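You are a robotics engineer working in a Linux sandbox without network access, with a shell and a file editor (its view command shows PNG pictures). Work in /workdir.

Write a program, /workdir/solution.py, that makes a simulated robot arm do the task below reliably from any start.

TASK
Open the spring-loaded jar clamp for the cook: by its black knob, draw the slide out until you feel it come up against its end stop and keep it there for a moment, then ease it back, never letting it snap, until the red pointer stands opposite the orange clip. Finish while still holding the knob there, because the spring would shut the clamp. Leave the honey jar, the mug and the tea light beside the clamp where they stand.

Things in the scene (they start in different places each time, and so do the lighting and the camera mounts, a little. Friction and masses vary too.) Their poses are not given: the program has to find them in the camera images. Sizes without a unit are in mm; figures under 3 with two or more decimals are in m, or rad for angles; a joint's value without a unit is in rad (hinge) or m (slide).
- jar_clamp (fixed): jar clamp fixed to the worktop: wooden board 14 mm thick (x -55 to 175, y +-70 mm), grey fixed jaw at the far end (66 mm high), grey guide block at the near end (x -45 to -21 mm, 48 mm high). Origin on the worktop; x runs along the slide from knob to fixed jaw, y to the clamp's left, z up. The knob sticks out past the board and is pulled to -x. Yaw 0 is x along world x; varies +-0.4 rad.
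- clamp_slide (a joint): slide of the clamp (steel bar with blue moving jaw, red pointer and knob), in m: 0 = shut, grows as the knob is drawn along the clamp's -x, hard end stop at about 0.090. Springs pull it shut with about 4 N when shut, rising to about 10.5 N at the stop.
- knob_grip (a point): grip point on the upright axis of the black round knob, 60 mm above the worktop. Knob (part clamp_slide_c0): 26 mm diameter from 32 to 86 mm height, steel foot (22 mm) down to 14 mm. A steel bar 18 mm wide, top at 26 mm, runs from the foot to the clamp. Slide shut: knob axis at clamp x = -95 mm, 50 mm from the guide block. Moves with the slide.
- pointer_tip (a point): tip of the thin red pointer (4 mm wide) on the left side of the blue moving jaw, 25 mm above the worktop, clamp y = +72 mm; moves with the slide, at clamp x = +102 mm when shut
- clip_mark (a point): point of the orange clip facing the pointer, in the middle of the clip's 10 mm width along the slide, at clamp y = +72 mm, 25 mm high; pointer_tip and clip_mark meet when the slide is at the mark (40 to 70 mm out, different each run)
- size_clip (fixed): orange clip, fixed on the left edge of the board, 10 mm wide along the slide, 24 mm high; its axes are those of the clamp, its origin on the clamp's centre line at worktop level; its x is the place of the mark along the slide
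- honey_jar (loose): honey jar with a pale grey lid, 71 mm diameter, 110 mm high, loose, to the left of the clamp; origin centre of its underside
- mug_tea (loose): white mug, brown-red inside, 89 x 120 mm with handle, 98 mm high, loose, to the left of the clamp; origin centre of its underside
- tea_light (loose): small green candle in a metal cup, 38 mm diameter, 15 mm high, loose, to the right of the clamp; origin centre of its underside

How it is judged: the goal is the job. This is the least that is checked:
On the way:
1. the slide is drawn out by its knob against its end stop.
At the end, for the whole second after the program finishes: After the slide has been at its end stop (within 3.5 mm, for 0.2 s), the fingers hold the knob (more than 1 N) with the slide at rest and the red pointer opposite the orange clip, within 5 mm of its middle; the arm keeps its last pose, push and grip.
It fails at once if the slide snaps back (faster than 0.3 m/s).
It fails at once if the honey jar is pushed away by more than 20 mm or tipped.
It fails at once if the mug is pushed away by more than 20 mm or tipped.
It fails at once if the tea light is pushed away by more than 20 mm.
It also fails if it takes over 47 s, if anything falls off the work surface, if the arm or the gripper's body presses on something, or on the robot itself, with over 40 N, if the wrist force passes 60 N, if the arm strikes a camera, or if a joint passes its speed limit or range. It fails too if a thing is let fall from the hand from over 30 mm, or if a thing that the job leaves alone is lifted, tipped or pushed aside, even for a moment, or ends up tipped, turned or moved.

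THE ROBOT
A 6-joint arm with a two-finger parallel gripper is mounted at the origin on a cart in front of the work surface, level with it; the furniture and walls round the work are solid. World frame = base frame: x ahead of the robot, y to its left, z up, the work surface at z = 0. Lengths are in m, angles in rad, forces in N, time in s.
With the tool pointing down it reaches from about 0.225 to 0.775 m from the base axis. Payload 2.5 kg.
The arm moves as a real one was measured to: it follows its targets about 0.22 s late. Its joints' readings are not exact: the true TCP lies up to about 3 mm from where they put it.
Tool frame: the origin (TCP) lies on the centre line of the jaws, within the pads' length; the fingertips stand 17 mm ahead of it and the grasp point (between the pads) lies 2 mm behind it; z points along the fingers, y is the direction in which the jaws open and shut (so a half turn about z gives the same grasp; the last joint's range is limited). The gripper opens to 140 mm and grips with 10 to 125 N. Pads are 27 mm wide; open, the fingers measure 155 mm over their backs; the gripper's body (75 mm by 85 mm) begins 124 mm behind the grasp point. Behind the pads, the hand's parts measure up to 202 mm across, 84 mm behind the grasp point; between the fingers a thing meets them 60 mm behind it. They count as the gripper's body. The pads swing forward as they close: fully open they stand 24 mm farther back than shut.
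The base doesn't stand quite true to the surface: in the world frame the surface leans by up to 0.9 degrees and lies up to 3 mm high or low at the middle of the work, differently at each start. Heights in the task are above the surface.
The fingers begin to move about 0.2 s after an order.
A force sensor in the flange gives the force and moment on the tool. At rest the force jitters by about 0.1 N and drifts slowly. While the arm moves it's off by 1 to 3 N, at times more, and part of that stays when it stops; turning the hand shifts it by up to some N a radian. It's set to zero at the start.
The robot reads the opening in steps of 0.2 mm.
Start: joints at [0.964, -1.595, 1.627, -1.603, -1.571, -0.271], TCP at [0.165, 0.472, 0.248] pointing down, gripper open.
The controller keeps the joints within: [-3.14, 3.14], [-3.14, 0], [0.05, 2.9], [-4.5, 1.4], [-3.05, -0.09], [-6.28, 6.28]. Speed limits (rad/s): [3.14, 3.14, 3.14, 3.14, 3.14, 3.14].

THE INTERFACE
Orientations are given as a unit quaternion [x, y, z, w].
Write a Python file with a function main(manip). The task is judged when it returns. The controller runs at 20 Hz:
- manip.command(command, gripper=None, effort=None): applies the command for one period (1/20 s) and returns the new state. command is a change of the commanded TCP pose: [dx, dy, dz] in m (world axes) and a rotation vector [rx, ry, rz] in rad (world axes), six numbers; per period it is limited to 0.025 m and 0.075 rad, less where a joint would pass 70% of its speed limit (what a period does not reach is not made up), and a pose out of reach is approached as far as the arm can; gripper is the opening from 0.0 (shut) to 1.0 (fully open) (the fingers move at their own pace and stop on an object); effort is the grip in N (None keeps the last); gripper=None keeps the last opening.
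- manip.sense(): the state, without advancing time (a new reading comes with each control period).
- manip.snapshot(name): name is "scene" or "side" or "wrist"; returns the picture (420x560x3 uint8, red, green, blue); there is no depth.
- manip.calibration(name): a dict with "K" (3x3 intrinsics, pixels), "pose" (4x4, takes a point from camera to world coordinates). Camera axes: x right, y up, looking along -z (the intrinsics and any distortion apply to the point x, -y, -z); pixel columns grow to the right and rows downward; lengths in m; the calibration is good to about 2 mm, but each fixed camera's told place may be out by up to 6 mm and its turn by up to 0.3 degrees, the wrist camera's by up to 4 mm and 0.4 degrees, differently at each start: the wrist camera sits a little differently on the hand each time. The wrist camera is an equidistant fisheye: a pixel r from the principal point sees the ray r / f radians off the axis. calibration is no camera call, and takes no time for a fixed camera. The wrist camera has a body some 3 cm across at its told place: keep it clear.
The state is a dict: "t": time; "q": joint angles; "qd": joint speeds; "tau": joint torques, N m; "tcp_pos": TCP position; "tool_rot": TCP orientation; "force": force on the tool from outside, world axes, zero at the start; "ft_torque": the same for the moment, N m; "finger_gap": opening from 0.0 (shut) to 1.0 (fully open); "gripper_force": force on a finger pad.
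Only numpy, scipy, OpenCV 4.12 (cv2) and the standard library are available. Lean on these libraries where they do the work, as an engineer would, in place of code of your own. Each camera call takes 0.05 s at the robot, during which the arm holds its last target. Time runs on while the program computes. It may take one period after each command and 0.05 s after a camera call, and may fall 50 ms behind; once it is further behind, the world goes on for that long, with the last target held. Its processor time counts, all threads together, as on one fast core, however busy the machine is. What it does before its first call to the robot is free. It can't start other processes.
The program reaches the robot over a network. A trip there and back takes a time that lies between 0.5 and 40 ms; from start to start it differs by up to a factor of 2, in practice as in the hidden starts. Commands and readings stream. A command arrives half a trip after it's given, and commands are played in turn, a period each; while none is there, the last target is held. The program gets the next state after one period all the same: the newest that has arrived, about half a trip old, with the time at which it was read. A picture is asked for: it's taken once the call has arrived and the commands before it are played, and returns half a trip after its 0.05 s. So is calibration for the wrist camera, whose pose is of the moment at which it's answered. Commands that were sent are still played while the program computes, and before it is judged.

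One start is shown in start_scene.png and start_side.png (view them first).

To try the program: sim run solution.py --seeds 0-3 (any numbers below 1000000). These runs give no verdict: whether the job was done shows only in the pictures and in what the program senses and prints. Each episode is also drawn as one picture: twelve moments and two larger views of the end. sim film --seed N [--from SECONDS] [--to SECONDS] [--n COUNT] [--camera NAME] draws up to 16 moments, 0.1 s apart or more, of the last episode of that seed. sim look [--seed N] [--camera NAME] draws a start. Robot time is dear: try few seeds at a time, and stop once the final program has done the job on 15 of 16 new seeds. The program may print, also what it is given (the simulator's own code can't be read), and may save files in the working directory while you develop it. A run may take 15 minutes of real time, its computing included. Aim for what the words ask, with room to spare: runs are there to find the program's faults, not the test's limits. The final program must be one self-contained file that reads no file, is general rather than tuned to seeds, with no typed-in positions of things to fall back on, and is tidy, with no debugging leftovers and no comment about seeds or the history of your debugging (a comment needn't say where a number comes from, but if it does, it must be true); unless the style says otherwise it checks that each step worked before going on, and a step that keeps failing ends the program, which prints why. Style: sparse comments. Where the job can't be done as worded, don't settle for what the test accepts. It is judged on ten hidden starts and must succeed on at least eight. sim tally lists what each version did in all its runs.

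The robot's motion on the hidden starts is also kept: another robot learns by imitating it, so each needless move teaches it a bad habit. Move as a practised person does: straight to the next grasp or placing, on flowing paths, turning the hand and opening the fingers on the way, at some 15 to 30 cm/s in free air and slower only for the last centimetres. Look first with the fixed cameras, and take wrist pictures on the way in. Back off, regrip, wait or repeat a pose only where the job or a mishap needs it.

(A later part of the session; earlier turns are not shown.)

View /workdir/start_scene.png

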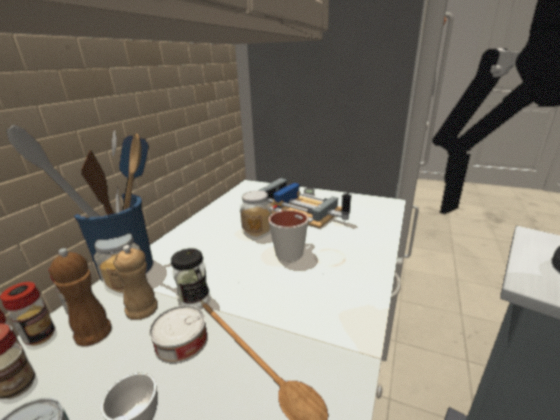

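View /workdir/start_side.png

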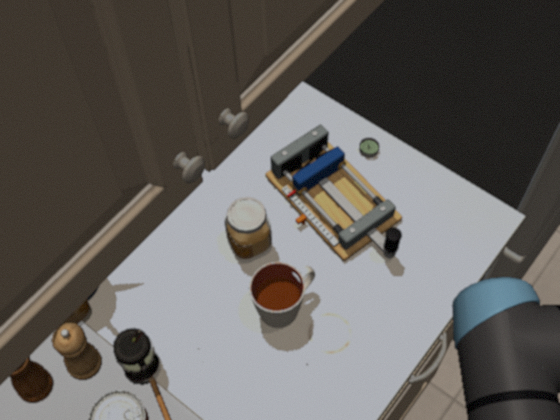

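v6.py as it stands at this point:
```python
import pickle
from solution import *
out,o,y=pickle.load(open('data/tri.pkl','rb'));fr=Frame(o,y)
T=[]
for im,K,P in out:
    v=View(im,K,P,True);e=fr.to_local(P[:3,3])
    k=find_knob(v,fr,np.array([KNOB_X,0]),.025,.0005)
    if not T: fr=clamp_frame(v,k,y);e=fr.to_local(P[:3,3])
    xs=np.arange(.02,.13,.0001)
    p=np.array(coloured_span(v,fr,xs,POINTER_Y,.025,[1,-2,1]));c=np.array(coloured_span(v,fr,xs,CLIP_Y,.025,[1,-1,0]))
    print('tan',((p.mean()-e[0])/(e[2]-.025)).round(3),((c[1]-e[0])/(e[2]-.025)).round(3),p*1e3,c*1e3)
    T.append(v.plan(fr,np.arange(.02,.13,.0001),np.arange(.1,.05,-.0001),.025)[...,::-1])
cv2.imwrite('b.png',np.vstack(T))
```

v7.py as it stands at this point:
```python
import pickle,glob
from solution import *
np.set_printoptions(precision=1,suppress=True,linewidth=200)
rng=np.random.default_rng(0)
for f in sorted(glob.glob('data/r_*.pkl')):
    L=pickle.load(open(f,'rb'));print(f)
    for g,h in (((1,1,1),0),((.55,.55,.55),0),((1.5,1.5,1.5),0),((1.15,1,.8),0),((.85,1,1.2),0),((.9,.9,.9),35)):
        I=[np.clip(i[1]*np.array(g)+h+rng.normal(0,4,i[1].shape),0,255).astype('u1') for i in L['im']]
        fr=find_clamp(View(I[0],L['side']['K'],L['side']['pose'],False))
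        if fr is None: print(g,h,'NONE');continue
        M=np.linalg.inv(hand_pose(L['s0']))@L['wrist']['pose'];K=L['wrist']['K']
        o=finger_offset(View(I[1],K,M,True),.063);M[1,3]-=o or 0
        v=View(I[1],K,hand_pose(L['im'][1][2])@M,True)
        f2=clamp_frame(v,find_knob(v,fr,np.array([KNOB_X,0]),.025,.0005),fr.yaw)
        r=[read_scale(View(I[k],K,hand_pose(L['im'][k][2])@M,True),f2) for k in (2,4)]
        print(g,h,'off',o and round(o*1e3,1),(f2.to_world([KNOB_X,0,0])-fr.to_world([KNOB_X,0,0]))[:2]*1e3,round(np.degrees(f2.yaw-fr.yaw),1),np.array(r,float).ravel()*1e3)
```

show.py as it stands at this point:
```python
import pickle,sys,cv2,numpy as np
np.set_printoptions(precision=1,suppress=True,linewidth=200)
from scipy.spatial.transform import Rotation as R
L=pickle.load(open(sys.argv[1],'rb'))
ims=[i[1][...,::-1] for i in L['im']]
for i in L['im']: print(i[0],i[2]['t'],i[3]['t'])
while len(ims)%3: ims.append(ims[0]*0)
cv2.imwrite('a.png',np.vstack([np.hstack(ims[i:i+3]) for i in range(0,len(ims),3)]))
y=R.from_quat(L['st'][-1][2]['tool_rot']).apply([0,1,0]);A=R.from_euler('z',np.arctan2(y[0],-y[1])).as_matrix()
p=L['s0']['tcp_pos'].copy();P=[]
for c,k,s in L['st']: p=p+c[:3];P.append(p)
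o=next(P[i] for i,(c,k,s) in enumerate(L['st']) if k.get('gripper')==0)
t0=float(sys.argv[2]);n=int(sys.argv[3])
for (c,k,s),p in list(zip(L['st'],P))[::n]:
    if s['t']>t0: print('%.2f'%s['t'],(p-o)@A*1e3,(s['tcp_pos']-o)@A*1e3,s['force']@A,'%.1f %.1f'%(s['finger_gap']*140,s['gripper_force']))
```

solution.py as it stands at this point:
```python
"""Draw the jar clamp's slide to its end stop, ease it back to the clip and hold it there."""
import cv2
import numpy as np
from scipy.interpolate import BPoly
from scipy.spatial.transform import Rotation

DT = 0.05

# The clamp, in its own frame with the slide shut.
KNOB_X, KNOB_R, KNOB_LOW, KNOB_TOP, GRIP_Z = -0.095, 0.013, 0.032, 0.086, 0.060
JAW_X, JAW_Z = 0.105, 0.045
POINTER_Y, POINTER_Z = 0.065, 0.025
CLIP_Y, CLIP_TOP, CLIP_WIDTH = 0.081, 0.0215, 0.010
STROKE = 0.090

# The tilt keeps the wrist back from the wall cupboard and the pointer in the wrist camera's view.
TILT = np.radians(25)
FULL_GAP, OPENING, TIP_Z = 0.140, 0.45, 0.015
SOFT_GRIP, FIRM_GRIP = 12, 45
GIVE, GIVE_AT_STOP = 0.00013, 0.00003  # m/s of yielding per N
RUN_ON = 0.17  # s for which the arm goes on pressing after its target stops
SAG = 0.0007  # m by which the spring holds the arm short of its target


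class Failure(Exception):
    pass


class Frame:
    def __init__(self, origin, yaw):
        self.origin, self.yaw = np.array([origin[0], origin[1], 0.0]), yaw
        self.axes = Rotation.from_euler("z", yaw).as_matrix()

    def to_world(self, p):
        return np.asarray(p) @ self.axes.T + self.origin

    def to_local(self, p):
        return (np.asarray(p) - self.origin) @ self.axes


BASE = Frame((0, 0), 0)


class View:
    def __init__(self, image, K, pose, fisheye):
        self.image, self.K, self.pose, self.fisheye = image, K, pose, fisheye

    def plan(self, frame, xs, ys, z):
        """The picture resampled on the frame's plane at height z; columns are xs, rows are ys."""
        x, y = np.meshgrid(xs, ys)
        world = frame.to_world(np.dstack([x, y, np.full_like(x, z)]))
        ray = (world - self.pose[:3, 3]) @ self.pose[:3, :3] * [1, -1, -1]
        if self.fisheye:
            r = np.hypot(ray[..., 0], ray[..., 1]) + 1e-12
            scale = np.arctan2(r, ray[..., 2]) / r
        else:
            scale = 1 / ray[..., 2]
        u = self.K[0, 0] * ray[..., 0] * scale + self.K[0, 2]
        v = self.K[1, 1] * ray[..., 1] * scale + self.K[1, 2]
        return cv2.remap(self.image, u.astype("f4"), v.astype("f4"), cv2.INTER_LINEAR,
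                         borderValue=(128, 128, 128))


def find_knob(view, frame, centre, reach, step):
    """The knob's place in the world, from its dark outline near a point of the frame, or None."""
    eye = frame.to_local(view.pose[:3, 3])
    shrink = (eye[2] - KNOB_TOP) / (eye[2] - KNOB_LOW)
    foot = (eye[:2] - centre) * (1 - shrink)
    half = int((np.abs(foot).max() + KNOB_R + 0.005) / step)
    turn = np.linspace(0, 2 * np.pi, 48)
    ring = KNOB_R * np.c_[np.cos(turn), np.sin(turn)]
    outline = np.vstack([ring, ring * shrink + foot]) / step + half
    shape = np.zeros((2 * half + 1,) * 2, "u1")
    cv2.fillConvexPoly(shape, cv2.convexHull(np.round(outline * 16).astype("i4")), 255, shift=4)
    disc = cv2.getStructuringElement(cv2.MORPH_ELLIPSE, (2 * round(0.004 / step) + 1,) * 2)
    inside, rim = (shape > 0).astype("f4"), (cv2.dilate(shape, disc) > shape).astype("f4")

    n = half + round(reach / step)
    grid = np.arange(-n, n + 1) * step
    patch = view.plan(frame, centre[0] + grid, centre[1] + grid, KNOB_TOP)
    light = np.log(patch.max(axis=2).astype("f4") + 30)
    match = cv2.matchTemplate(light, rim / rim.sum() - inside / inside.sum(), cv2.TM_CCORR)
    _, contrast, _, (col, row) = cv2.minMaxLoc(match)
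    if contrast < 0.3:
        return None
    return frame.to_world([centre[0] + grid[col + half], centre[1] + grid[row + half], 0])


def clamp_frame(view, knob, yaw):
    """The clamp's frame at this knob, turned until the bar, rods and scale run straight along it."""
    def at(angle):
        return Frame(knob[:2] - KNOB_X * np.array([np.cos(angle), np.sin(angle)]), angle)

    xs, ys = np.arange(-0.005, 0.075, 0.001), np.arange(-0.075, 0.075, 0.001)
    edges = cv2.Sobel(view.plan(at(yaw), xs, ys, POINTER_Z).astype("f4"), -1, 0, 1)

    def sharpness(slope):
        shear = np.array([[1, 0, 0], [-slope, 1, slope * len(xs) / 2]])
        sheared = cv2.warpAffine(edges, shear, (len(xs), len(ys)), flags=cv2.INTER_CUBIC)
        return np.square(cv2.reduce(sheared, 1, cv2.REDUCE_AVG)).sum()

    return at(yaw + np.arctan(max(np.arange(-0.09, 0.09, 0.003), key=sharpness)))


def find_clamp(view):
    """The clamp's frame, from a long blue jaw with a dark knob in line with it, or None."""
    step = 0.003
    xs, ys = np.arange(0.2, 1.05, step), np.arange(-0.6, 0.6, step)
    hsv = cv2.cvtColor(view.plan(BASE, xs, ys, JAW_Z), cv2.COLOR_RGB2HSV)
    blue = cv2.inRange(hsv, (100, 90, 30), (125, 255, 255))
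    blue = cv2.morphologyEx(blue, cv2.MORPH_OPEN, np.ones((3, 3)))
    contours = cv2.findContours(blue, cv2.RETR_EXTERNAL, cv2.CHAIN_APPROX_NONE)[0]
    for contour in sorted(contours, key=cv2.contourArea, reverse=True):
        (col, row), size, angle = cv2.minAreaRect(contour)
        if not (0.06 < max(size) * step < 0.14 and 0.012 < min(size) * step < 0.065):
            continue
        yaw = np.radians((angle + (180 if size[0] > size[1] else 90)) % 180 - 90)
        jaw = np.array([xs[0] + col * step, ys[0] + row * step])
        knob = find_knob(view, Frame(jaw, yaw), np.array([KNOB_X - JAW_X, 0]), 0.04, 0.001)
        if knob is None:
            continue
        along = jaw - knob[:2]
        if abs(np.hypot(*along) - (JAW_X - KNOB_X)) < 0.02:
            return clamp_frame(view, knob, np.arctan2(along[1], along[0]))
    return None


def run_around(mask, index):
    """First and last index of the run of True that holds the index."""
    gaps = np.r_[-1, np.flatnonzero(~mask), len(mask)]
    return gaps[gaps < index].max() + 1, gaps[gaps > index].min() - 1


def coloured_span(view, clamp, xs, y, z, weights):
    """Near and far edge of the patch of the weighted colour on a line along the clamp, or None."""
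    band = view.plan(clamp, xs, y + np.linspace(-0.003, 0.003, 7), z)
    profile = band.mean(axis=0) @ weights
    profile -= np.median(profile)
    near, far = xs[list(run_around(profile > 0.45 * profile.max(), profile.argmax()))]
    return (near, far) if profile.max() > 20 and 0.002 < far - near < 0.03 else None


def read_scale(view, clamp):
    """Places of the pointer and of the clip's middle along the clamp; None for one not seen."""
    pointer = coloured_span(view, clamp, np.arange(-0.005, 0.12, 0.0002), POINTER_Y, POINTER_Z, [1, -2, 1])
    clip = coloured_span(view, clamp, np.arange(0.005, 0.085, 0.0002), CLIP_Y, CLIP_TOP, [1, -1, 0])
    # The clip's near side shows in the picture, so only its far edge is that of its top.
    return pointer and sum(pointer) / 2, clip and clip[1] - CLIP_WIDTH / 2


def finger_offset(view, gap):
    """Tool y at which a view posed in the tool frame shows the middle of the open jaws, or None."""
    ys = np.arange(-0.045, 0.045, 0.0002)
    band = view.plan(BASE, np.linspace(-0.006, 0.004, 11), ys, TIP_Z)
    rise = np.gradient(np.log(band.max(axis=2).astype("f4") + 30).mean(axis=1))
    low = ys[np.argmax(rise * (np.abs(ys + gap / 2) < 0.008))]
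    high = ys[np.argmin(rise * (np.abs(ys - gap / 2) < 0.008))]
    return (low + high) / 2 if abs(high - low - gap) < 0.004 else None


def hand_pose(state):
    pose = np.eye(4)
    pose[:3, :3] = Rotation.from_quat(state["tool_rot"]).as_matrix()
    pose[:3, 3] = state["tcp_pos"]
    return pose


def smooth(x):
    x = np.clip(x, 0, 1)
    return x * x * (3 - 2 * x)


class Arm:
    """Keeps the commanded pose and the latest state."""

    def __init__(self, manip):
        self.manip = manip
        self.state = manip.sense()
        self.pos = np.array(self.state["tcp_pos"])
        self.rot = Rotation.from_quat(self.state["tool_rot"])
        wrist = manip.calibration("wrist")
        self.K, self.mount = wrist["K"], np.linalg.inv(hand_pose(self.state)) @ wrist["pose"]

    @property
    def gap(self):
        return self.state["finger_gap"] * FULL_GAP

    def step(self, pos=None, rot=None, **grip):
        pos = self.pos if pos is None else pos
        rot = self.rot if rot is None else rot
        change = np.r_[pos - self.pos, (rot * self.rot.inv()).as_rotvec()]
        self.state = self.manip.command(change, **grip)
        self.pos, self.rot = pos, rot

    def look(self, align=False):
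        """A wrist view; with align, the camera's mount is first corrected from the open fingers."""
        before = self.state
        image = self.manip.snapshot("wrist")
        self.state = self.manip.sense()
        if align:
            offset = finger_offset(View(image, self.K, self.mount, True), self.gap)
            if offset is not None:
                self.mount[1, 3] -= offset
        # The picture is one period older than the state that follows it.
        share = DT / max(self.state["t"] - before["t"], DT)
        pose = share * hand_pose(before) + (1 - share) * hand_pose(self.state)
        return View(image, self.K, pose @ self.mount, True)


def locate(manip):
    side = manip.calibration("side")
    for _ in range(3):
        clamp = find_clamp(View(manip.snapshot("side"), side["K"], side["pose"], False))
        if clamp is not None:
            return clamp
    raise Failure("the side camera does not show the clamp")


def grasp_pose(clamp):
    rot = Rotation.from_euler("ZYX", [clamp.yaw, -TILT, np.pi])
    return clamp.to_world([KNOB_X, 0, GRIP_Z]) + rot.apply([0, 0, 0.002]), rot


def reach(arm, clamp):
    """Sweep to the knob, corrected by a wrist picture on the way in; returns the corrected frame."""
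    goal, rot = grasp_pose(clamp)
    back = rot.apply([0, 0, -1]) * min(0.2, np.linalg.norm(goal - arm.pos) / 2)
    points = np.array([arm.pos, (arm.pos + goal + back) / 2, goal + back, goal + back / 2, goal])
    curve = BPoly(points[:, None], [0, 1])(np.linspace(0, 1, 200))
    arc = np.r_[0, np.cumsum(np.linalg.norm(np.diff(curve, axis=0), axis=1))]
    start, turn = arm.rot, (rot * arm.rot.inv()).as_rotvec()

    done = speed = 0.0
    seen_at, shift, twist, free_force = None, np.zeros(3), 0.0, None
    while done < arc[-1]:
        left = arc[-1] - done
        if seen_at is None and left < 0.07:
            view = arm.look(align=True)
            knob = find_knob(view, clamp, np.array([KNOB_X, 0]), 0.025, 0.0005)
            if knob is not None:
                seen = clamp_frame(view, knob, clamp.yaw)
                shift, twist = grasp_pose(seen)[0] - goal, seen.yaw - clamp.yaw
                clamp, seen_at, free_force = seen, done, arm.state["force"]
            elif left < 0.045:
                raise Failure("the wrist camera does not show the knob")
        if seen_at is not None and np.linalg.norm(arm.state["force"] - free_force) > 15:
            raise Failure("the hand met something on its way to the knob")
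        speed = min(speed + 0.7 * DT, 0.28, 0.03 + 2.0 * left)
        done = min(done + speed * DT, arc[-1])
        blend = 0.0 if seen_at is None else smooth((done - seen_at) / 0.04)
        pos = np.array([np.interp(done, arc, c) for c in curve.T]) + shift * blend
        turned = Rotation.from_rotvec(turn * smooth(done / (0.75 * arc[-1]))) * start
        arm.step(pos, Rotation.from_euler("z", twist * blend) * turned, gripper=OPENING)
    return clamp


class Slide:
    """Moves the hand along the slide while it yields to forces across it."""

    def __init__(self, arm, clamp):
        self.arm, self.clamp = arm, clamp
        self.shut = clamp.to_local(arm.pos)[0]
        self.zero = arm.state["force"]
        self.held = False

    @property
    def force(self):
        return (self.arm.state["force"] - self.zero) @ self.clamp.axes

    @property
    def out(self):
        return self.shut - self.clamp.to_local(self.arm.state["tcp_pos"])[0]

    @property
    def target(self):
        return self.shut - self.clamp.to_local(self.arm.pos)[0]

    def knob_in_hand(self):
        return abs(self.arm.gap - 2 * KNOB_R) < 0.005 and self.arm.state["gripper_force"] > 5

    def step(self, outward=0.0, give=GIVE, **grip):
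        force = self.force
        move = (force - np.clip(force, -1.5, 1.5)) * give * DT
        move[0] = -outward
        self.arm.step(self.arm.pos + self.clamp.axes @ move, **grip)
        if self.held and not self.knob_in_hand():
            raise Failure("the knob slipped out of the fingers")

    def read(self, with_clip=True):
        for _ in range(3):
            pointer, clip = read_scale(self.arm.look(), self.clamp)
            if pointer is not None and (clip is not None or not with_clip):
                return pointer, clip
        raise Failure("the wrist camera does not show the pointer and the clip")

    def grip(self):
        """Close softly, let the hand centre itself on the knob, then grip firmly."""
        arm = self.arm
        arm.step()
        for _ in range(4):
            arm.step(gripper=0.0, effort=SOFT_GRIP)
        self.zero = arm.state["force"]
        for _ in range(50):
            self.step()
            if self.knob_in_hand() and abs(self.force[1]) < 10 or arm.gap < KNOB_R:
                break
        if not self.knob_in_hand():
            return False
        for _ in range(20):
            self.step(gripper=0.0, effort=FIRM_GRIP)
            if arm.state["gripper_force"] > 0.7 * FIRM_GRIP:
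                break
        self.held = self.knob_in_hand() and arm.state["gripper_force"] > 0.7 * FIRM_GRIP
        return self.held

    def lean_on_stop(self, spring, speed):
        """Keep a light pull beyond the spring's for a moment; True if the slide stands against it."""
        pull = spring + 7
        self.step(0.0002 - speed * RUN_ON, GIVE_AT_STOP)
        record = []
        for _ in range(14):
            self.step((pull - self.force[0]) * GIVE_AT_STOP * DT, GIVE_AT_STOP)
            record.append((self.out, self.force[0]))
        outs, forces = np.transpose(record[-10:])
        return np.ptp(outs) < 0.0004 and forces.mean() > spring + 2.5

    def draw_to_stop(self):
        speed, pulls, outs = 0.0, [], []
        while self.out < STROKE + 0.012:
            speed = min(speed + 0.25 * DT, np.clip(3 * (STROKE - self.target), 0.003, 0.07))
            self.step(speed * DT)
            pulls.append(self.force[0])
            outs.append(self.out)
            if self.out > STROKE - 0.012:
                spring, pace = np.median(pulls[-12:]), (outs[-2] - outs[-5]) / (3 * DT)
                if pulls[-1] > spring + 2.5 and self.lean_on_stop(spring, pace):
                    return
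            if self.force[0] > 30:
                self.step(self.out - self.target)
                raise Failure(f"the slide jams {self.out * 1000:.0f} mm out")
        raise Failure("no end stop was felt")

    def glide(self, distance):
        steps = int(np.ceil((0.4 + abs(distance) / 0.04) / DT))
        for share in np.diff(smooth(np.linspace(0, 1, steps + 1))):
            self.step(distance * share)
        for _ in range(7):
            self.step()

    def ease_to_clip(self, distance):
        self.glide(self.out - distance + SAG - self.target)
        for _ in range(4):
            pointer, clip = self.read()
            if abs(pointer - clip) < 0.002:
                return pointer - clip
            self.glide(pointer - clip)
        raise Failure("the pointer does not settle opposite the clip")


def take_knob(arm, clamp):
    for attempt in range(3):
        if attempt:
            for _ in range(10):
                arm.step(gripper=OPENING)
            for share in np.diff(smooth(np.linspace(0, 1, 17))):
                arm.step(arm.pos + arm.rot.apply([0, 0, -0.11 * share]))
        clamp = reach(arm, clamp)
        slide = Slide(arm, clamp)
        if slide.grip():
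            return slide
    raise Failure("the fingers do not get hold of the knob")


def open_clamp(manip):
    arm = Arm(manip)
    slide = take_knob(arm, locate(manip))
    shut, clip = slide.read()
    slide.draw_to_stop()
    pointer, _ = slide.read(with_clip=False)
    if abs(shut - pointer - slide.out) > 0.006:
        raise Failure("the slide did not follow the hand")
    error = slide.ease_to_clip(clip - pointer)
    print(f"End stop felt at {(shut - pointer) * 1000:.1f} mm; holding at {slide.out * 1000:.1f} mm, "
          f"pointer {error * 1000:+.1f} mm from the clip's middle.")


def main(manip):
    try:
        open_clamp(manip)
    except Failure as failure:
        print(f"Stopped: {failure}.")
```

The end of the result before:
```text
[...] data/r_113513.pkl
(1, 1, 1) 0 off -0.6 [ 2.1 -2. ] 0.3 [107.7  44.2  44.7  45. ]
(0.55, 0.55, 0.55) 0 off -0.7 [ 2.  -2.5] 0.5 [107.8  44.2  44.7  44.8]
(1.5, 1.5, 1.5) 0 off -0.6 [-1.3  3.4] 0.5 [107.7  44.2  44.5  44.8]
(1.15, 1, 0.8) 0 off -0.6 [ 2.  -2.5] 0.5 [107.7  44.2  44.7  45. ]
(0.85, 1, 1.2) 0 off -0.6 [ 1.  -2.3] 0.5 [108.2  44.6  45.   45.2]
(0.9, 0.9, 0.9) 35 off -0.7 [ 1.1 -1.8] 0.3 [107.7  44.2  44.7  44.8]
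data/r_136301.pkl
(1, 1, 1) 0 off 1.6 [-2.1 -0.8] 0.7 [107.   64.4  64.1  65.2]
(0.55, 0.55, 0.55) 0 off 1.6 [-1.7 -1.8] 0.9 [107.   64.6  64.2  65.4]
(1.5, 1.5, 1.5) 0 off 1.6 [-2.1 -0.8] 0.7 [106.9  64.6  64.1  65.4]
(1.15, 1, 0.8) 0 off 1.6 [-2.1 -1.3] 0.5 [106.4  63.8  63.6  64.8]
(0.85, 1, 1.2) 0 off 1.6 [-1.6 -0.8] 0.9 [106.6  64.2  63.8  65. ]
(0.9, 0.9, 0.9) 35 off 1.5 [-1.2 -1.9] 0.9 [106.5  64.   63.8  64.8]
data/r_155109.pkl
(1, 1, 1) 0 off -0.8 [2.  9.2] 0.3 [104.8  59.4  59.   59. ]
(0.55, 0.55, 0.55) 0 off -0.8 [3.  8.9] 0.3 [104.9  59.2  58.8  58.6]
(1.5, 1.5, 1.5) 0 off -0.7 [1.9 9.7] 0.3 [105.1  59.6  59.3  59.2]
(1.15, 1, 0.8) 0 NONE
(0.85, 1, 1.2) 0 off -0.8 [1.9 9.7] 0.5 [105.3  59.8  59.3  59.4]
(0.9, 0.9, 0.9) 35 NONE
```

```bash
cd /workdir; cat > pr.py <<'E'


def main(manip):
    import pickle
    arm = Arm(manip); clamp = locate(manip); out = []
    rot = Rotation.from_euler("ZYX", [clamp.yaw, -np.radians(45), np.pi])
    for x, n in [(-0.12, 45)] + [(x, 4) for x in np.linspace(-0.09, 0.12, 8)]:
        p0, r0 = arm.pos, arm.rot; g = clamp.to_world([x, 0.06, 0.15]); turn = (rot * r0.inv()).as_rotvec()
        for s in smooth(np.linspace(0, 1, n + 1)[1:]):
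            arm.step(p0 + (g - p0) * s, Rotation.from_rotvec(turn * s) * r0, gripper=0.45)
        for _ in range(9): arm.step()
        v = arm.look(); out.append((v.image, v.K, v.pose))
    pickle.dump((out, clamp.origin, clamp.yaw), open('/workdir/data/tri.pkl', 'wb'))
E
cat solution.py pr.py > probe.py; sim run probe.py --seeds 0
cat > v6.py <<'E'
import pickle
from solution import *
np.set_printoptions(precision=2,suppress=True,linewidth=200)
out,o,y=pickle.load(open('data/tri.pkl','rb'));fr=Frame(o,y)
T=[];D=[]
for im,K,P in out:
    v=View(im,K,P,True)
    if not T: fr=clamp_frame(v,find_knob(v,fr,np.array([KNOB_X,0]),.025,.0005),y)
    e=fr.to_local(P[:3,3]);xs=np.arange(.02,.13,.0001)
    p=np.array(coloured_span(v,fr,xs[500:],POINTER_Y,.025,[1,-2,1]),float);c=np.array(coloured_span(v,fr,xs,CLIP_Y,.025,[1,-1,0]),float)
    T.append(v.plan(fr,np.arange(.03,.13,.00015),np.arange(.1,.05,-.00015),.025)[...,::-1])
    if p.size==2 and c.size==2: D.append([(p[1]-e[0])/(e[2]-.025),(c[1]-e[0])/(e[2]-.025),*p*1e3,*c*1e3])
D=np.array(D);print(D)
for k,j in ((2,0),(3,0),(4,1),(5,1)): print(np.polyfit(D[:,j],D[:,k],1))
cv2.imwrite('b.png',np.vstack([np.hstack(T[i:i+3]) for i in (0,3,6)]))
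E
python3 v6.py
```

View /workdir/b.png

```text
seed 0: ran (9.74 s)
  peaks (forces smoothed over 0.04 s; joint_speed as a share of its limit): {'wrist_N': 1.09, 'joint_speed': 0.3}
seed 0 drawn, picture: /workdir/pics/film_20_0.png
1 run
[[  0.99   0.85 103.2  108.8   48.5   61.3 ]
 [  0.9    0.76 102.1  109.    48.4   61.3 ]
 [  0.81   0.67 102.1  108.1   48.8   61.3 ]
 [  0.72   0.58 102.2  107.7   49.1   61.5 ]
 [  0.62   0.48 101.4  107.6   49.1   61.3 ]
 [  0.53   0.39 101.2  106.9   50.1   61.1 ]
 [  0.44   0.3  101.7  106.6   50.5   61.1 ]
 [  0.35   0.21 100.8  106.1   55.8   61.3 ]]
[ 2.86 99.92]
[  4.46 104.62]
[-8.54 54.55]
[ 0.24 61.15]
```

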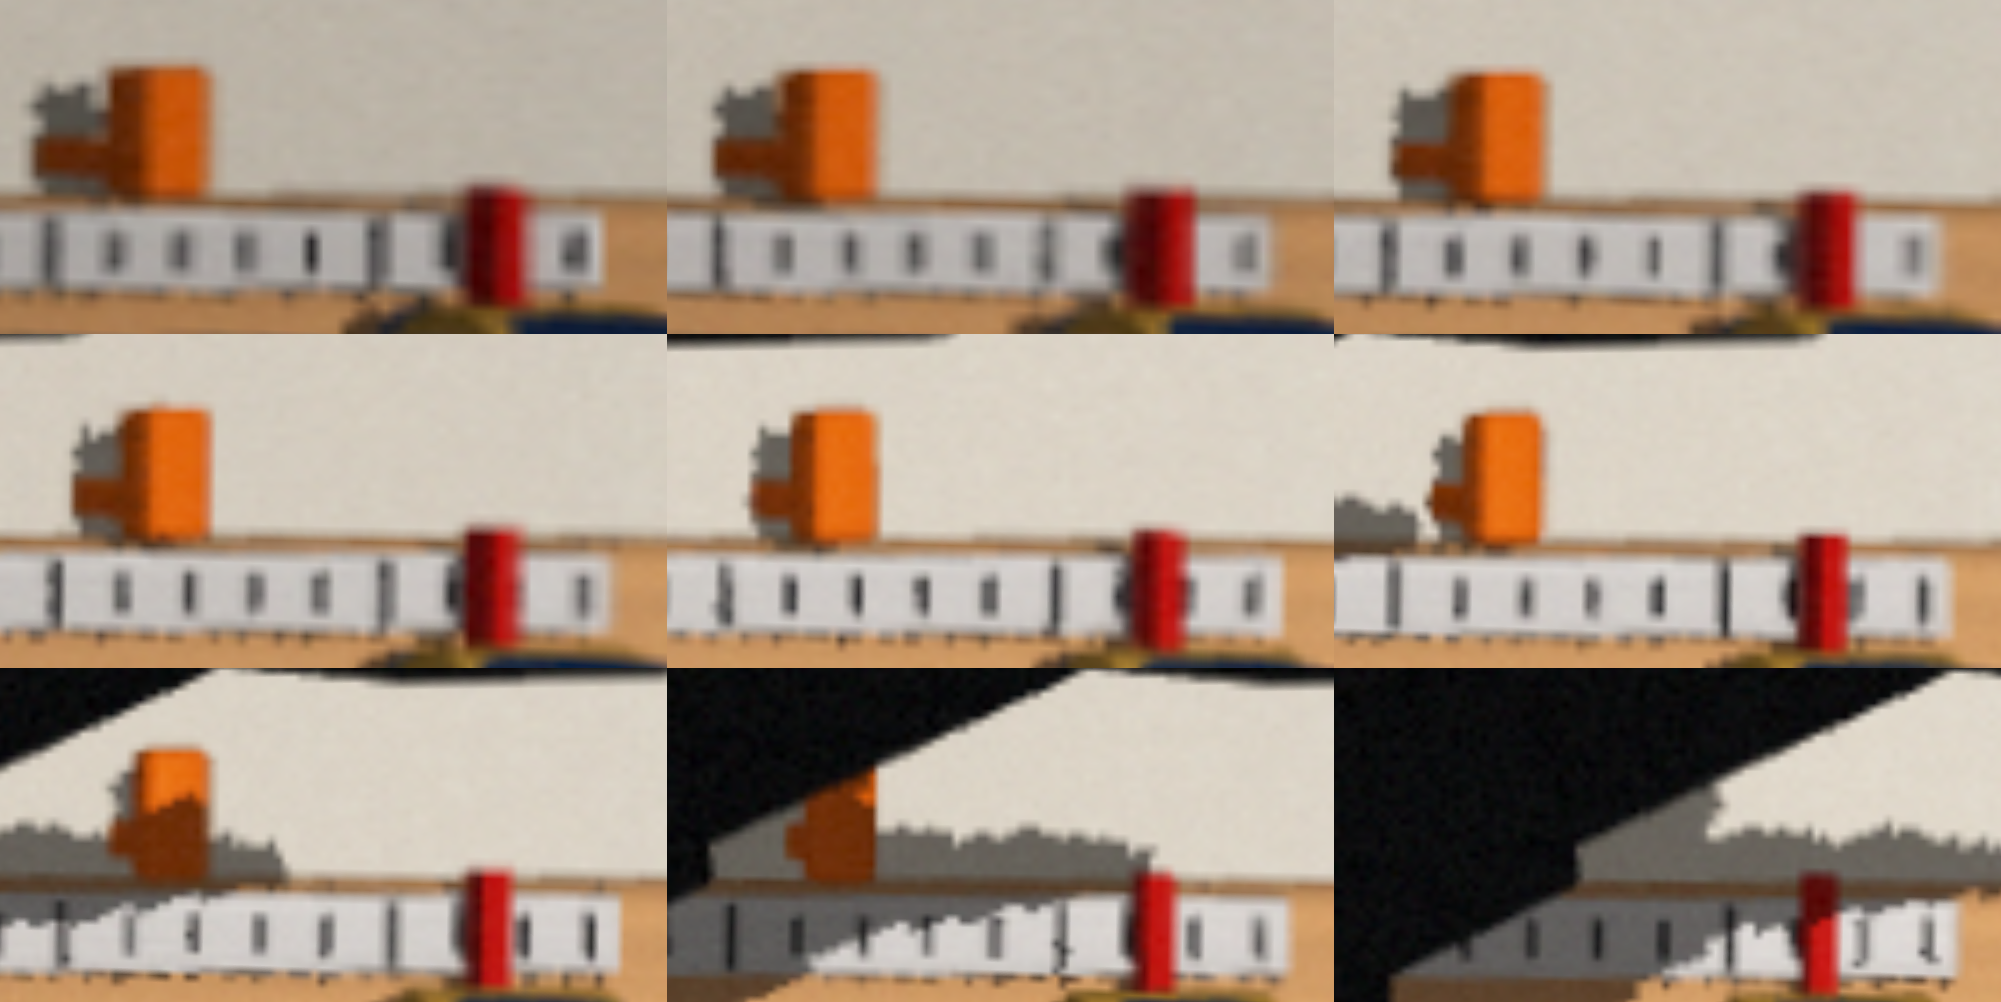

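```bash
cd /workdir; python3 - <<'E'
s=open('solution.py').read()
s=s.replace("POINTER_Y, POINTER_Z = 0.065, 0.025\n","POINTER_Y, POINTER_TOP, POINTER_WIDTH = 0.065, 0.028, 0.004\n")
s=s.replace("0.081, 0.0215, 0.010","0.081, 0.024, 0.010")
s=s.replace("JAW_X, JAW_Z = 0.105, 0.045","JAW_X, JAW_Z, BAR_Z = 0.105, 0.045, 0.026")
s=s.replace("xs, ys, POINTER_Z)","xs, ys, BAR_Z)")
a=s.index("def coloured_span");b=s.index("def finger_offset")
s=s[:a]+'''def tint(rgb, weights):
    """A weighted colour difference that changes little with shadow."""
    return rgb @ np.array(weights, "f4") / (rgb.sum(axis=-1, dtype="f4") + 40)


def find_mark(view, clamp, xs, y, top, width, weights):
    """Middle of a coloured part on a line along the clamp, or None.

    Its near side shows in the picture, so only its far edge is that of its top.
    """
    band = view.plan(clamp, xs, y + np.linspace(-0.003, 0.003, 7), top)
    profile = tint(band.mean(axis=0), weights)
    profile -= np.median(profile)
    near, far = xs[list(run_around(profile > 0.4 * profile.max(), profile.argmax()))]
    return far - width / 2 if profile.max() > 0.06 and 0.6 * width < far - near < 0.035 else None


def read_scale(view, clamp):
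    """Places of the pointer and of the clip along the clamp."""
    xs = np.arange(-0.005, 0.12, 0.0002)
    return (find_mark(view, clamp, xs, POINTER_Y, POINTER_TOP, POINTER_WIDTH, [1, -2, 1]),
            find_mark(view, clamp, xs[xs < 0.085], CLIP_Y, CLIP_TOP, CLIP_WIDTH, [1, -1, 0]))


'''+s[b:]
a=s.index("def find_clamp");b=s.index("def run_around")
s=s[:a]+'''def blue_bars(view):
    """Middle and crosswise heading of each blue patch of about the moving jaw's size."""
    step = 0.003
    xs, ys = np.arange(0.2, 1.05, step), np.arange(-0.6, 0.6, step)
    patch = view.plan(BASE, xs, ys, JAW_Z).astype("f4")
    white = np.percentile(view.image[::4, ::4], 90, axis=(0, 1))
    blueness = tint(patch * white.mean() / white, [-1, 0, 1])
    for level in (0.12, 0.07, 0.2):
        blue = cv2.morphologyEx((blueness > level).astype("u1"), cv2.MORPH_OPEN, np.ones((3, 3)))
        contours = cv2.findContours(blue, cv2.RETR_EXTERNAL, cv2.CHAIN_APPROX_NONE)[0]
        for contour in sorted(contours, key=cv2.contourArea, reverse=True):
            (col, row), size, angle = cv2.minAreaRect(contour)
            if 0.07 < max(size) * step < 0.14 and 0.012 < min(size) * step < 0.065:
                yaw = np.radians((angle + (180 if size[0] > size[1] else 90)) % 180 - 90)
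                yield np.array([xs[0] + col * step, ys[0] + row * step]), yaw


def find_clamp(view):
    """The clamp's frame, from a blue jaw with a dark knob in line with it, or None."""
    for jaw, yaw in blue_bars(view):
        knob = find_knob(view, Frame(jaw, yaw), np.array([KNOB_X - JAW_X, 0]), 0.04, 0.001)
        if knob is None:
            continue
        along = jaw - knob[:2]
        if abs(np.hypot(*along) - (JAW_X - KNOB_X)) < 0.02:
            return clamp_frame(view, knob, np.arctan2(along[1], along[0]))
    return None


'''+s[b:]
open('solution.py','w').write(s)
E
python3 v7.py; python3 - <<'E'
import pickle,glob,time
from solution import *
np.set_printoptions(precision=1,suppress=True,linewidth=200)
rng=np.random.default_rng(0)
for f in sorted(glob.glob('/workdir/data/p_*.pkl')):
    d=pickle.load(open(f,'rb'));o=[]
    for g,h in (((1,1,1),0),((.55,.55,.55),0),((1.5,1.5,1.5),0),((1.15,1,.8),0),((.85,1,1.2),0),((.9,.9,.9),35)):
        im=np.clip(d['side']*np.array(g)+h+rng.normal(0,4,d['side'].shape),0,255).astype('u1')
        t=time.time();fr=find_clamp(View(im,d['side_cal']['K'],d['side_cal']['pose'],False));t=time.time()-t
        o.append(fr and np.r_[fr.to_world([KNOB_X,0,0])[:2]*1e3,np.degrees(fr.yaw)])
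    print(*o,round(t,3))
E
python3 show.py data/r_155109.pkl 99 1
```

View /workdir/a.png

```text
data/r_101618.pkl
(1, 1, 1) 0 off 0.3 [0.4 2. ] 1.0 [104.6  35.8  35.   35.2]
(0.55, 0.55, 0.55) 0 off 0.2 [-0.7  3. ] 1.0 [104.6  35.8  35.   35.2]
(1.5, 1.5, 1.5) 0 off 0.3 [-0.1  2.5] 0.9 [104.4  35.6  34.6  34.8]
(1.15, 1, 0.8) 0 off 0.3 [0.3 3. ] 1.0 [104.8  36.   35.   35.4]
(0.85, 1, 1.2) 0 off 0.3 [-0.2  3. ] 1.2 [104.4  35.6  34.8  35. ]
(0.9, 0.9, 0.9) 35 off 0.2 [0.4 2.5] 0.9 [104.8  36.   35.2  35.2]
data/r_113513.pkl
(1, 1, 1) 0 off -0.6 [ 2.6 -2.1] 0.3 [105.   42.2  42.   42. ]
(0.55, 0.55, 0.55) 0 off -0.7 [ 2.  -2.5] 0.3 [105.2  42.6  42.4  42.4]
(1.5, 1.5, 1.5) 0 off -0.6 [-1.3  3.4] 0.5 [105.   42.4  42.2  42. ]
(1.15, 1, 0.8) 0 off -0.6 [ 2.1 -2. ] 0.3 [105.2  42.6  42.4  42.4]
(0.85, 1, 1.2) 0 off -0.6 [ 1.6 -1.9] 0.5 [105.2  42.6  42.2  42.2]
(0.9, 0.9, 0.9) 35 off -0.7 [ 1.1 -1.8] 0.3 [105.2  42.6  42.4  42.2]
data/r_136301.pkl
(1, 1, 1) 0 off 1.6 [-1.6 -1.3] 0.7 [104.4  62.4  61.8  62.6]
(0.55, 0.55, 0.55) 0 off 1.6 [-1.1 -1.4] 0.9 [104.   62.   61.6  62.4]
(1.5, 1.5, 1.5) 0 off 1.6 [-1.2 -1.9] 0.7 [104.2  62.2  61.8  62.6]
(1.15, 1, 0.8) 0 off 1.6 [-1.6 -1.3] 0.7 [104.   62.2  61.6  62.4]
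(0.85, 1, 1.2) 0 off 1.6 [-1.7 -1.8] 0.7 [104.   62.2  61.6  62.4]
(0.9, 0.9, 0.9) 35 off 1.5 [-1.6 -1.3] 0.9 [104.2  62.4  61.6  62.6]
data/r_155109.pkl
(1, 1, 1) 0 off -0.8 [2.  9.2] 0.3 [102.2  57.2  56.4  56.4]
(0.55, 0.55, 0.55) 0 off -0.8 [2.1 8.7] 0.3 [102.6  57.4  56.6  56.6]
(1.5, 1.5, 1.5) 0 off -0.7 [3.  8.9] 0.3 [102.4  57.2  56.4  56.4]
(1.15, 1, 0.8) 0 off -0.8 [2.4 9.3] 0.2 [102.2  57.   56.2  56.2]
(0.85, 1, 1.2) 0 off -0.8 [2.4 9.8] 0.5 [102.4  57.2  56.4  56.4]
(0.9, 0.9, 0.9) 35 off -0.8 [1.8 9.7] 0.2 [102.6  57.6  56.8  56.8]
[528.3  94.5   3.2] [528.2  94.2   3. ] [528.4  93.7   3.2] [528.3  94.6   3.1] [528.3  93.6   3.2] [529.1  93.6   3.2] 0.039
[576.2 168.9 -18.8] [575.9 169.5 -19. ] [575.7 169.1 -18.9] [576.  168.9 -18.8] [575.6 169.3 -18.8] [576.1 169.  -18.9] 0.038
[556.7 147.5 -21.9] [556.7 147.9 -21.8] [556.7 148.1 -21.9] [556.7 148.1 -21.9] [557.8 147.2 -21.8] [556.9 147.4 -21.9] 0.035
[564.8 193.5  -9.6] [565.  193.2  -9.7] [564.7 193.5  -9.7] [565.  193.3  -9.6] [565.3 193.   -9.6] [564.5 193.3  -9.8] 0.041
[555.5 157.9  20.7] [556.5 157.5  20.7] [555.7 158.   20.8] [556.4 157.7  20.7] [556.3 157.4  20.7] [556.6 157.2  20.8] 0.038
[547.8 149.5 -18.7] [547.9 149.3 -18.6] [547.5 149.3 -18.6] [547.5 149.3 -18.6] [548.2 149.7 -18.6] [548.  149.2 -18.6] 0.035
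side 0.0 0.0583
wrist 2.1083 2.1583
wrist 3.4583 3.5083
wrist 7.3583 7.4167
wrist 9.3167 9.3667
```

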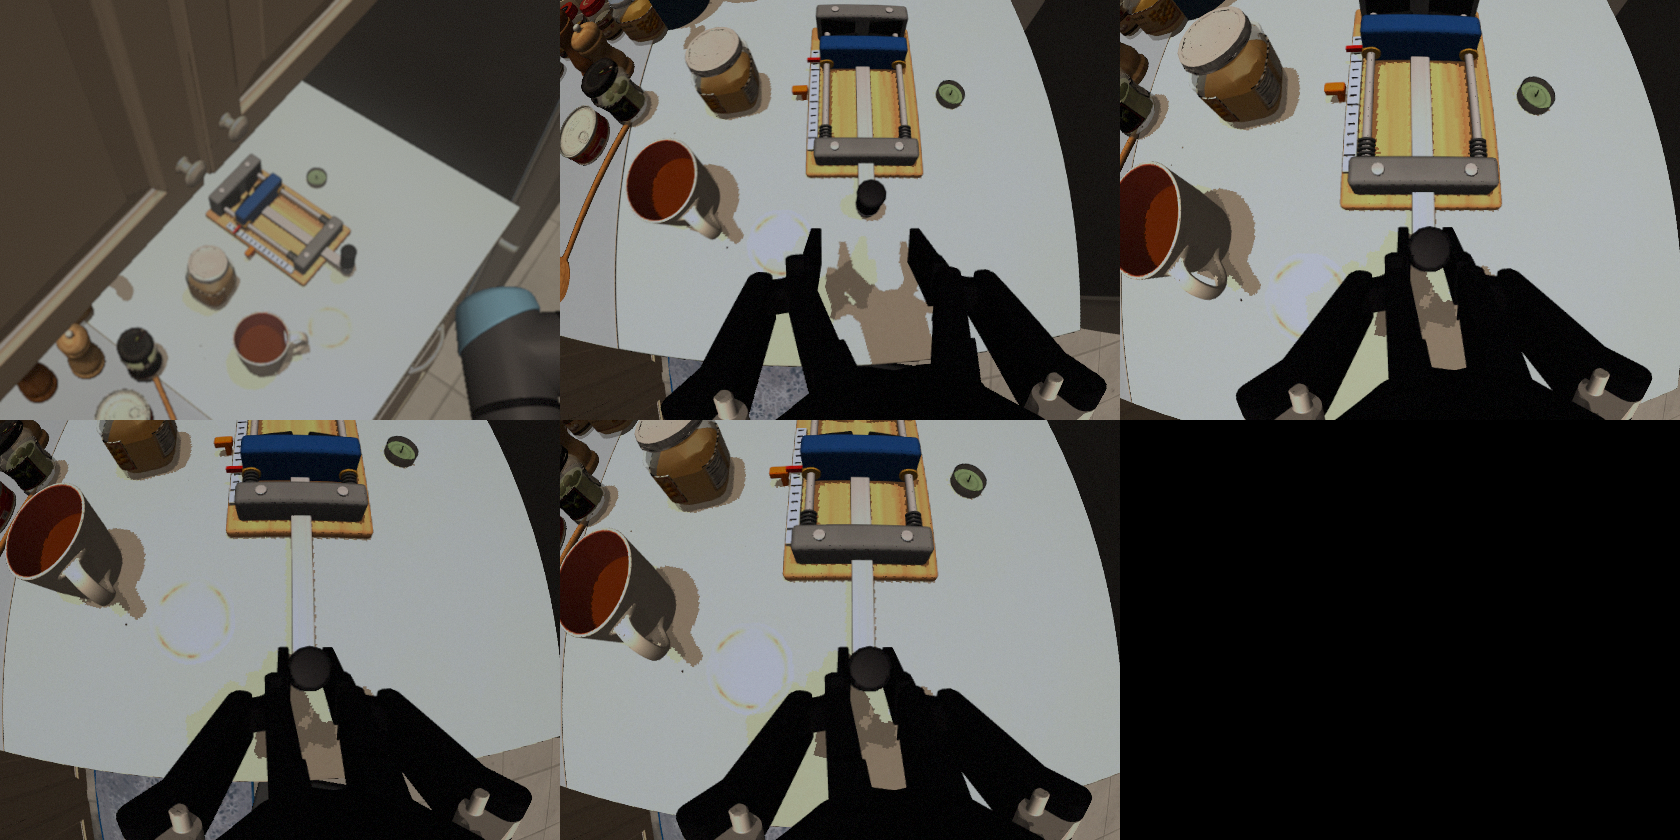

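```bash
cd /workdir; sed -i 's/if contrast < 0.3:/if contrast < 0.2:/; s/if self.knob_in_hand() and abs(self.force\[1\]) < 10 or arm.gap < KNOB_R:/if (self.knob_in_hand() and abs(self.force[1]) < 10) or arm.gap < KNOB_R:/' solution.py; sed -n '1,25p;175,400p' solution.py; sim run solution.py --seeds 100-107
```

```text
"""Draw the jar clamp's slide to its end stop, ease it back to the clip and hold it there."""
import cv2
import numpy as np
from scipy.interpolate import BPoly
from scipy.spatial.transform import Rotation

DT = 0.05

# The clamp, in its own frame with the slide shut.
KNOB_X, KNOB_R, KNOB_LOW, KNOB_TOP, GRIP_Z = -0.095, 0.013, 0.032, 0.086, 0.060
JAW_X, JAW_Z, BAR_Z = 0.105, 0.045, 0.026
POINTER_Y, POINTER_TOP, POINTER_WIDTH = 0.065, 0.028, 0.004
CLIP_Y, CLIP_TOP, CLIP_WIDTH = 0.081, 0.024, 0.010
STROKE = 0.090

# The tilt keeps the wrist back from the wall cupboard and the pointer in the wrist camera's view.
TILT = np.radians(25)
FULL_GAP, OPENING, TIP_Z = 0.140, 0.45, 0.015
SOFT_GRIP, FIRM_GRIP = 12, 45
GIVE, GIVE_AT_STOP = 0.00013, 0.00003  # m/s of yielding per N
RUN_ON = 0.17  # s for which the arm goes on pressing after its target stops
SAG = 0.0007  # m by which the spring holds the arm short of its target


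class Failure(Exception):
    pose = np.eye(4)
    pose[:3, :3] = Rotation.from_quat(state["tool_rot"]).as_matrix()
    pose[:3, 3] = state["tcp_pos"]
    return pose


def smooth(x):
    x = np.clip(x, 0, 1)
    return x * x * (3 - 2 * x)


class Arm:
    """Keeps the commanded pose and the latest state."""

    def __init__(self, manip):
        self.manip = manip
        self.state = manip.sense()
        self.pos = np.array(self.state["tcp_pos"])
        self.rot = Rotation.from_quat(self.state["tool_rot"])
        wrist = manip.calibration("wrist")
        self.K, self.mount = wrist["K"], np.linalg.inv(hand_pose(self.state)) @ wrist["pose"]

    @property
    def gap(self):
        return self.state["finger_gap"] * FULL_GAP

    def step(self, pos=None, rot=None, **grip):
        pos = self.pos if pos is None else pos
        rot = self.rot if rot is None else rot
        change = np.r_[pos - self.pos, (rot * self.rot.inv()).as_rotvec()]
        self.state = self.manip.command(change, **grip)
        self.pos, self.rot = pos, rot

    def look(self, align=False):
        """A wrist view; with align, the camera's mount is first corrected from the open fingers."""
        before = self.state
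        image = self.manip.snapshot("wrist")
        self.state = self.manip.sense()
        if align:
            offset = finger_offset(View(image, self.K, self.mount, True), self.gap)
            if offset is not None:
                self.mount[1, 3] -= offset
        # The picture is one period older than the state that follows it.
        share = DT / max(self.state["t"] - before["t"], DT)
        pose = share * hand_pose(before) + (1 - share) * hand_pose(self.state)
        return View(image, self.K, pose @ self.mount, True)


def locate(manip):
    side = manip.calibration("side")
    for _ in range(3):
        clamp = find_clamp(View(manip.snapshot("side"), side["K"], side["pose"], False))
        if clamp is not None:
            return clamp
    raise Failure("the side camera does not show the clamp")


def grasp_pose(clamp):
    rot = Rotation.from_euler("ZYX", [clamp.yaw, -TILT, np.pi])
    return clamp.to_world([KNOB_X, 0, GRIP_Z]) + rot.apply([0, 0, 0.002]), rot


def reach(arm, clamp):
    """Sweep to the knob, corrected by a wrist picture on the way in; returns the corrected frame."""
    goal, rot = grasp_pose(clamp)
    back = rot.apply([0, 0, -1]) * min(0.2, np.linalg.norm(goal - arm.pos) / 2)
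    points = np.array([arm.pos, (arm.pos + goal + back) / 2, goal + back, goal + back / 2, goal])
    curve = BPoly(points[:, None], [0, 1])(np.linspace(0, 1, 200))
    arc = np.r_[0, np.cumsum(np.linalg.norm(np.diff(curve, axis=0), axis=1))]
    start, turn = arm.rot, (rot * arm.rot.inv()).as_rotvec()

    done = speed = 0.0
    seen_at, shift, twist, free_force = None, np.zeros(3), 0.0, None
    while done < arc[-1]:
        left = arc[-1] - done
        if seen_at is None and left < 0.07:
            view = arm.look(align=True)
            knob = find_knob(view, clamp, np.array([KNOB_X, 0]), 0.025, 0.0005)
            if knob is not None:
                seen = clamp_frame(view, knob, clamp.yaw)
                shift, twist = grasp_pose(seen)[0] - goal, seen.yaw - clamp.yaw
                clamp, seen_at, free_force = seen, done, arm.state["force"]
            elif left < 0.045:
                raise Failure("the wrist camera does not show the knob")
        if seen_at is not None and np.linalg.norm(arm.state["force"] - free_force) > 15:
            raise Failure("the hand met something on its way to the knob")
        speed = min(speed + 0.7 * DT, 0.28, 0.03 + 2.0 * left)
        done = min(done + speed * DT, arc[-1])
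        blend = 0.0 if seen_at is None else smooth((done - seen_at) / 0.04)
        pos = np.array([np.interp(done, arc, c) for c in curve.T]) + shift * blend
        turned = Rotation.from_rotvec(turn * smooth(done / (0.75 * arc[-1]))) * start
        arm.step(pos, Rotation.from_euler("z", twist * blend) * turned, gripper=OPENING)
    return clamp


class Slide:
    """Moves the hand along the slide while it yields to forces across it."""

    def __init__(self, arm, clamp):
        self.arm, self.clamp = arm, clamp
        self.shut = clamp.to_local(arm.pos)[0]
        self.zero = arm.state["force"]
        self.held = False

    @property
    def force(self):
        return (self.arm.state["force"] - self.zero) @ self.clamp.axes

    @property
    def out(self):
        return self.shut - self.clamp.to_local(self.arm.state["tcp_pos"])[0]

    @property
    def target(self):
        return self.shut - self.clamp.to_local(self.arm.pos)[0]

    def knob_in_hand(self):
        return abs(self.arm.gap - 2 * KNOB_R) < 0.005 and self.arm.state["gripper_force"] > 5

    def step(self, outward=0.0, give=GIVE, **grip):
        force = self.force
        move = (force - np.clip(force, -1.5, 1.5)) * give * DT
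        move[0] = -outward
        self.arm.step(self.arm.pos + self.clamp.axes @ move, **grip)
        if self.held and not self.knob_in_hand():
            raise Failure("the knob slipped out of the fingers")

    def read(self, with_clip=True):
        for _ in range(3):
            pointer, clip = read_scale(self.arm.look(), self.clamp)
            if pointer is not None and (clip is not None or not with_clip):
                return pointer, clip
        raise Failure("the wrist camera does not show the pointer and the clip")

    def grip(self):
        """Close softly, let the hand centre itself on the knob, then grip firmly."""
        arm = self.arm
        arm.step()
        for _ in range(4):
            arm.step(gripper=0.0, effort=SOFT_GRIP)
        self.zero = arm.state["force"]
        for _ in range(50):
            self.step()
            if (self.knob_in_hand() and abs(self.force[1]) < 10) or arm.gap < KNOB_R:
                break
        if not self.knob_in_hand():
            return False
        for _ in range(20):
            self.step(gripper=0.0, effort=FIRM_GRIP)
            if arm.state["gripper_force"] > 0.7 * FIRM_GRIP:
                break
        self.held = self.knob_in_hand() and arm.state["gripper_force"] > 0.7 * FIRM_GRIP
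        return self.held

    def lean_on_stop(self, spring, speed):
        """Keep a light pull beyond the spring's for a moment; True if the slide stands against it."""
        pull = spring + 7
        self.step(0.0002 - speed * RUN_ON, GIVE_AT_STOP)
        record = []
        for _ in range(14):
            self.step((pull - self.force[0]) * GIVE_AT_STOP * DT, GIVE_AT_STOP)
            record.append((self.out, self.force[0]))
        outs, forces = np.transpose(record[-10:])
        return np.ptp(outs) < 0.0004 and forces.mean() > spring + 2.5

    def draw_to_stop(self):
        speed, pulls, outs = 0.0, [], []
        while self.out < STROKE + 0.012:
            speed = min(speed + 0.25 * DT, np.clip(3 * (STROKE - self.target), 0.003, 0.07))
            self.step(speed * DT)
            pulls.append(self.force[0])
            outs.append(self.out)
            if self.out > STROKE - 0.012:
                spring, pace = np.median(pulls[-12:]), (outs[-2] - outs[-5]) / (3 * DT)
                if pulls[-1] > spring + 2.5 and self.lean_on_stop(spring, pace):
                    return
            if self.force[0] > 30:
                self.step(self.out - self.target)
                raise Failure(f"the slide jams {self.out * 1000:.0f} mm out")
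        raise Failure("no end stop was felt")

    def glide(self, distance):
        steps = int(np.ceil((0.4 + abs(distance) / 0.04) / DT))
        for share in np.diff(smooth(np.linspace(0, 1, steps + 1))):
            self.step(distance * share)
        for _ in range(7):
            self.step()

    def ease_to_clip(self, distance):
        self.glide(self.out - distance + SAG - self.target)
        for _ in range(4):
            pointer, clip = self.read()
            if abs(pointer - clip) < 0.002:
                return pointer - clip
            self.glide(pointer - clip)
        raise Failure("the pointer does not settle opposite the clip")


def take_knob(arm, clamp):
    for attempt in range(3):
        if attempt:
            for _ in range(10):
                arm.step(gripper=OPENING)
            for share in np.diff(smooth(np.linspace(0, 1, 17))):
                arm.step(arm.pos + arm.rot.apply([0, 0, -0.11 * share]))
        clamp = reach(arm, clamp)
        slide = Slide(arm, clamp)
        if slide.grip():
            return slide
    raise Failure("the fingers do not get hold of the knob")


def open_clamp(manip):
    arm = Arm(manip)
    slide = take_knob(arm, locate(manip))
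    shut, clip = slide.read()
    slide.draw_to_stop()
    pointer, _ = slide.read(with_clip=False)
    if abs(shut - pointer - slide.out) > 0.006:
        raise Failure("the slide did not follow the hand")
    error = slide.ease_to_clip(clip - pointer)
    print(f"End stop felt at {(shut - pointer) * 1000:.1f} mm; holding at {slide.out * 1000:.1f} mm, "
          f"pointer {error * 1000:+.1f} mm from the clip's middle.")


def main(manip):
seed 100: ran (10.92 s)
  peaks (forces smoothed over 0.04 s; joint_speed as a share of its limit): {'wrist_N': 22.43, 'joint_speed': 0.33}
  printed:
    End stop felt at 90.0 mm; holding at 42.1 mm, pointer +0.4 mm from the clip's middle.
seed 101: ran (10.37 s)
  peaks (forces smoothed over 0.04 s; joint_speed as a share of its limit): {'wrist_N': 24.42, 'joint_speed': 0.2}
  printed:
    End stop felt at 91.2 mm; holding at 61.9 mm, pointer +1.2 mm from the clip's middle.
seed 102: ran (10.57 s)
  peaks (forces smoothed over 0.04 s; joint_speed as a share of its limit): {'wrist_N': 23.33, 'joint_speed': 0.26}
  printed:
    End stop felt at 90.6 mm; holding at 49.3 mm, pointer +1.4 mm from the clip's middle.
seed 103: ran (10.97 s)
  peaks (forces smoothed over 0.04 s; joint_speed as a share of its limit): {'wrist_N': 26.42, 'joint_speed': 0.26}
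  printed:
    End stop felt at 91.4 mm; holding at 44.5 mm, pointer +1.2 mm from the clip's middle.
seed 104: ran (10.42 s)
  peaks (forces smoothed over 0.04 s; joint_speed as a share of its limit): {'wrist_N': 21.59, 'joint_speed': 0.32}
  printed:
    End stop felt at 89.8 mm; holding at 60.1 mm, pointer +0.4 mm from the clip's middle.
seed 105: ran (10.32 s)
  peaks (forces smoothed over 0.04 s; joint_speed as a share of its limit): {'wrist_N': 25.11, 'joint_speed': 0.22}
  printed:
    End stop felt at 90.2 mm; holding at 60.2 mm, pointer -0.6 mm from the clip's middle.
seed 106: ran (10.97 s)
  peaks (forces smoothed over 0.04 s; joint_speed as a share of its limit): {'wrist_N': 25.15, 'joint_speed': 0.2}
  printed:
    End stop felt at 91.4 mm; holding at 41.9 mm, pointer +0.4 mm from the clip's middle.
seed 107: ran (10.62 s)
  peaks (forces smoothed over 0.04 s; joint_speed as a share of its limit): {'wrist_N': 27.48, 'joint_speed': 0.22}
  printed:
    End stop felt at 90.0 mm; holding at 56.8 mm, pointer +0.2 mm from the clip's middle.
seed 100 drawn, picture: /workdir/pics/film_28_100.png
seed 101 drawn, picture: /workdir/pics/film_28_101.png
seed 102 drawn, picture: /workdir/pics/film_28_102.png
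seed 103 drawn, picture: /workdir/pics/film_28_103.png
seed 104 drawn, picture: /workdir/pics/film_28_104.png
seed 105 drawn, picture: /workdir/pics/film_28_105.png
seed 106 drawn, picture: /workdir/pics/film_28_106.png
seed 107 drawn, picture: /workdir/pics/film_28_107.png
8 run
```

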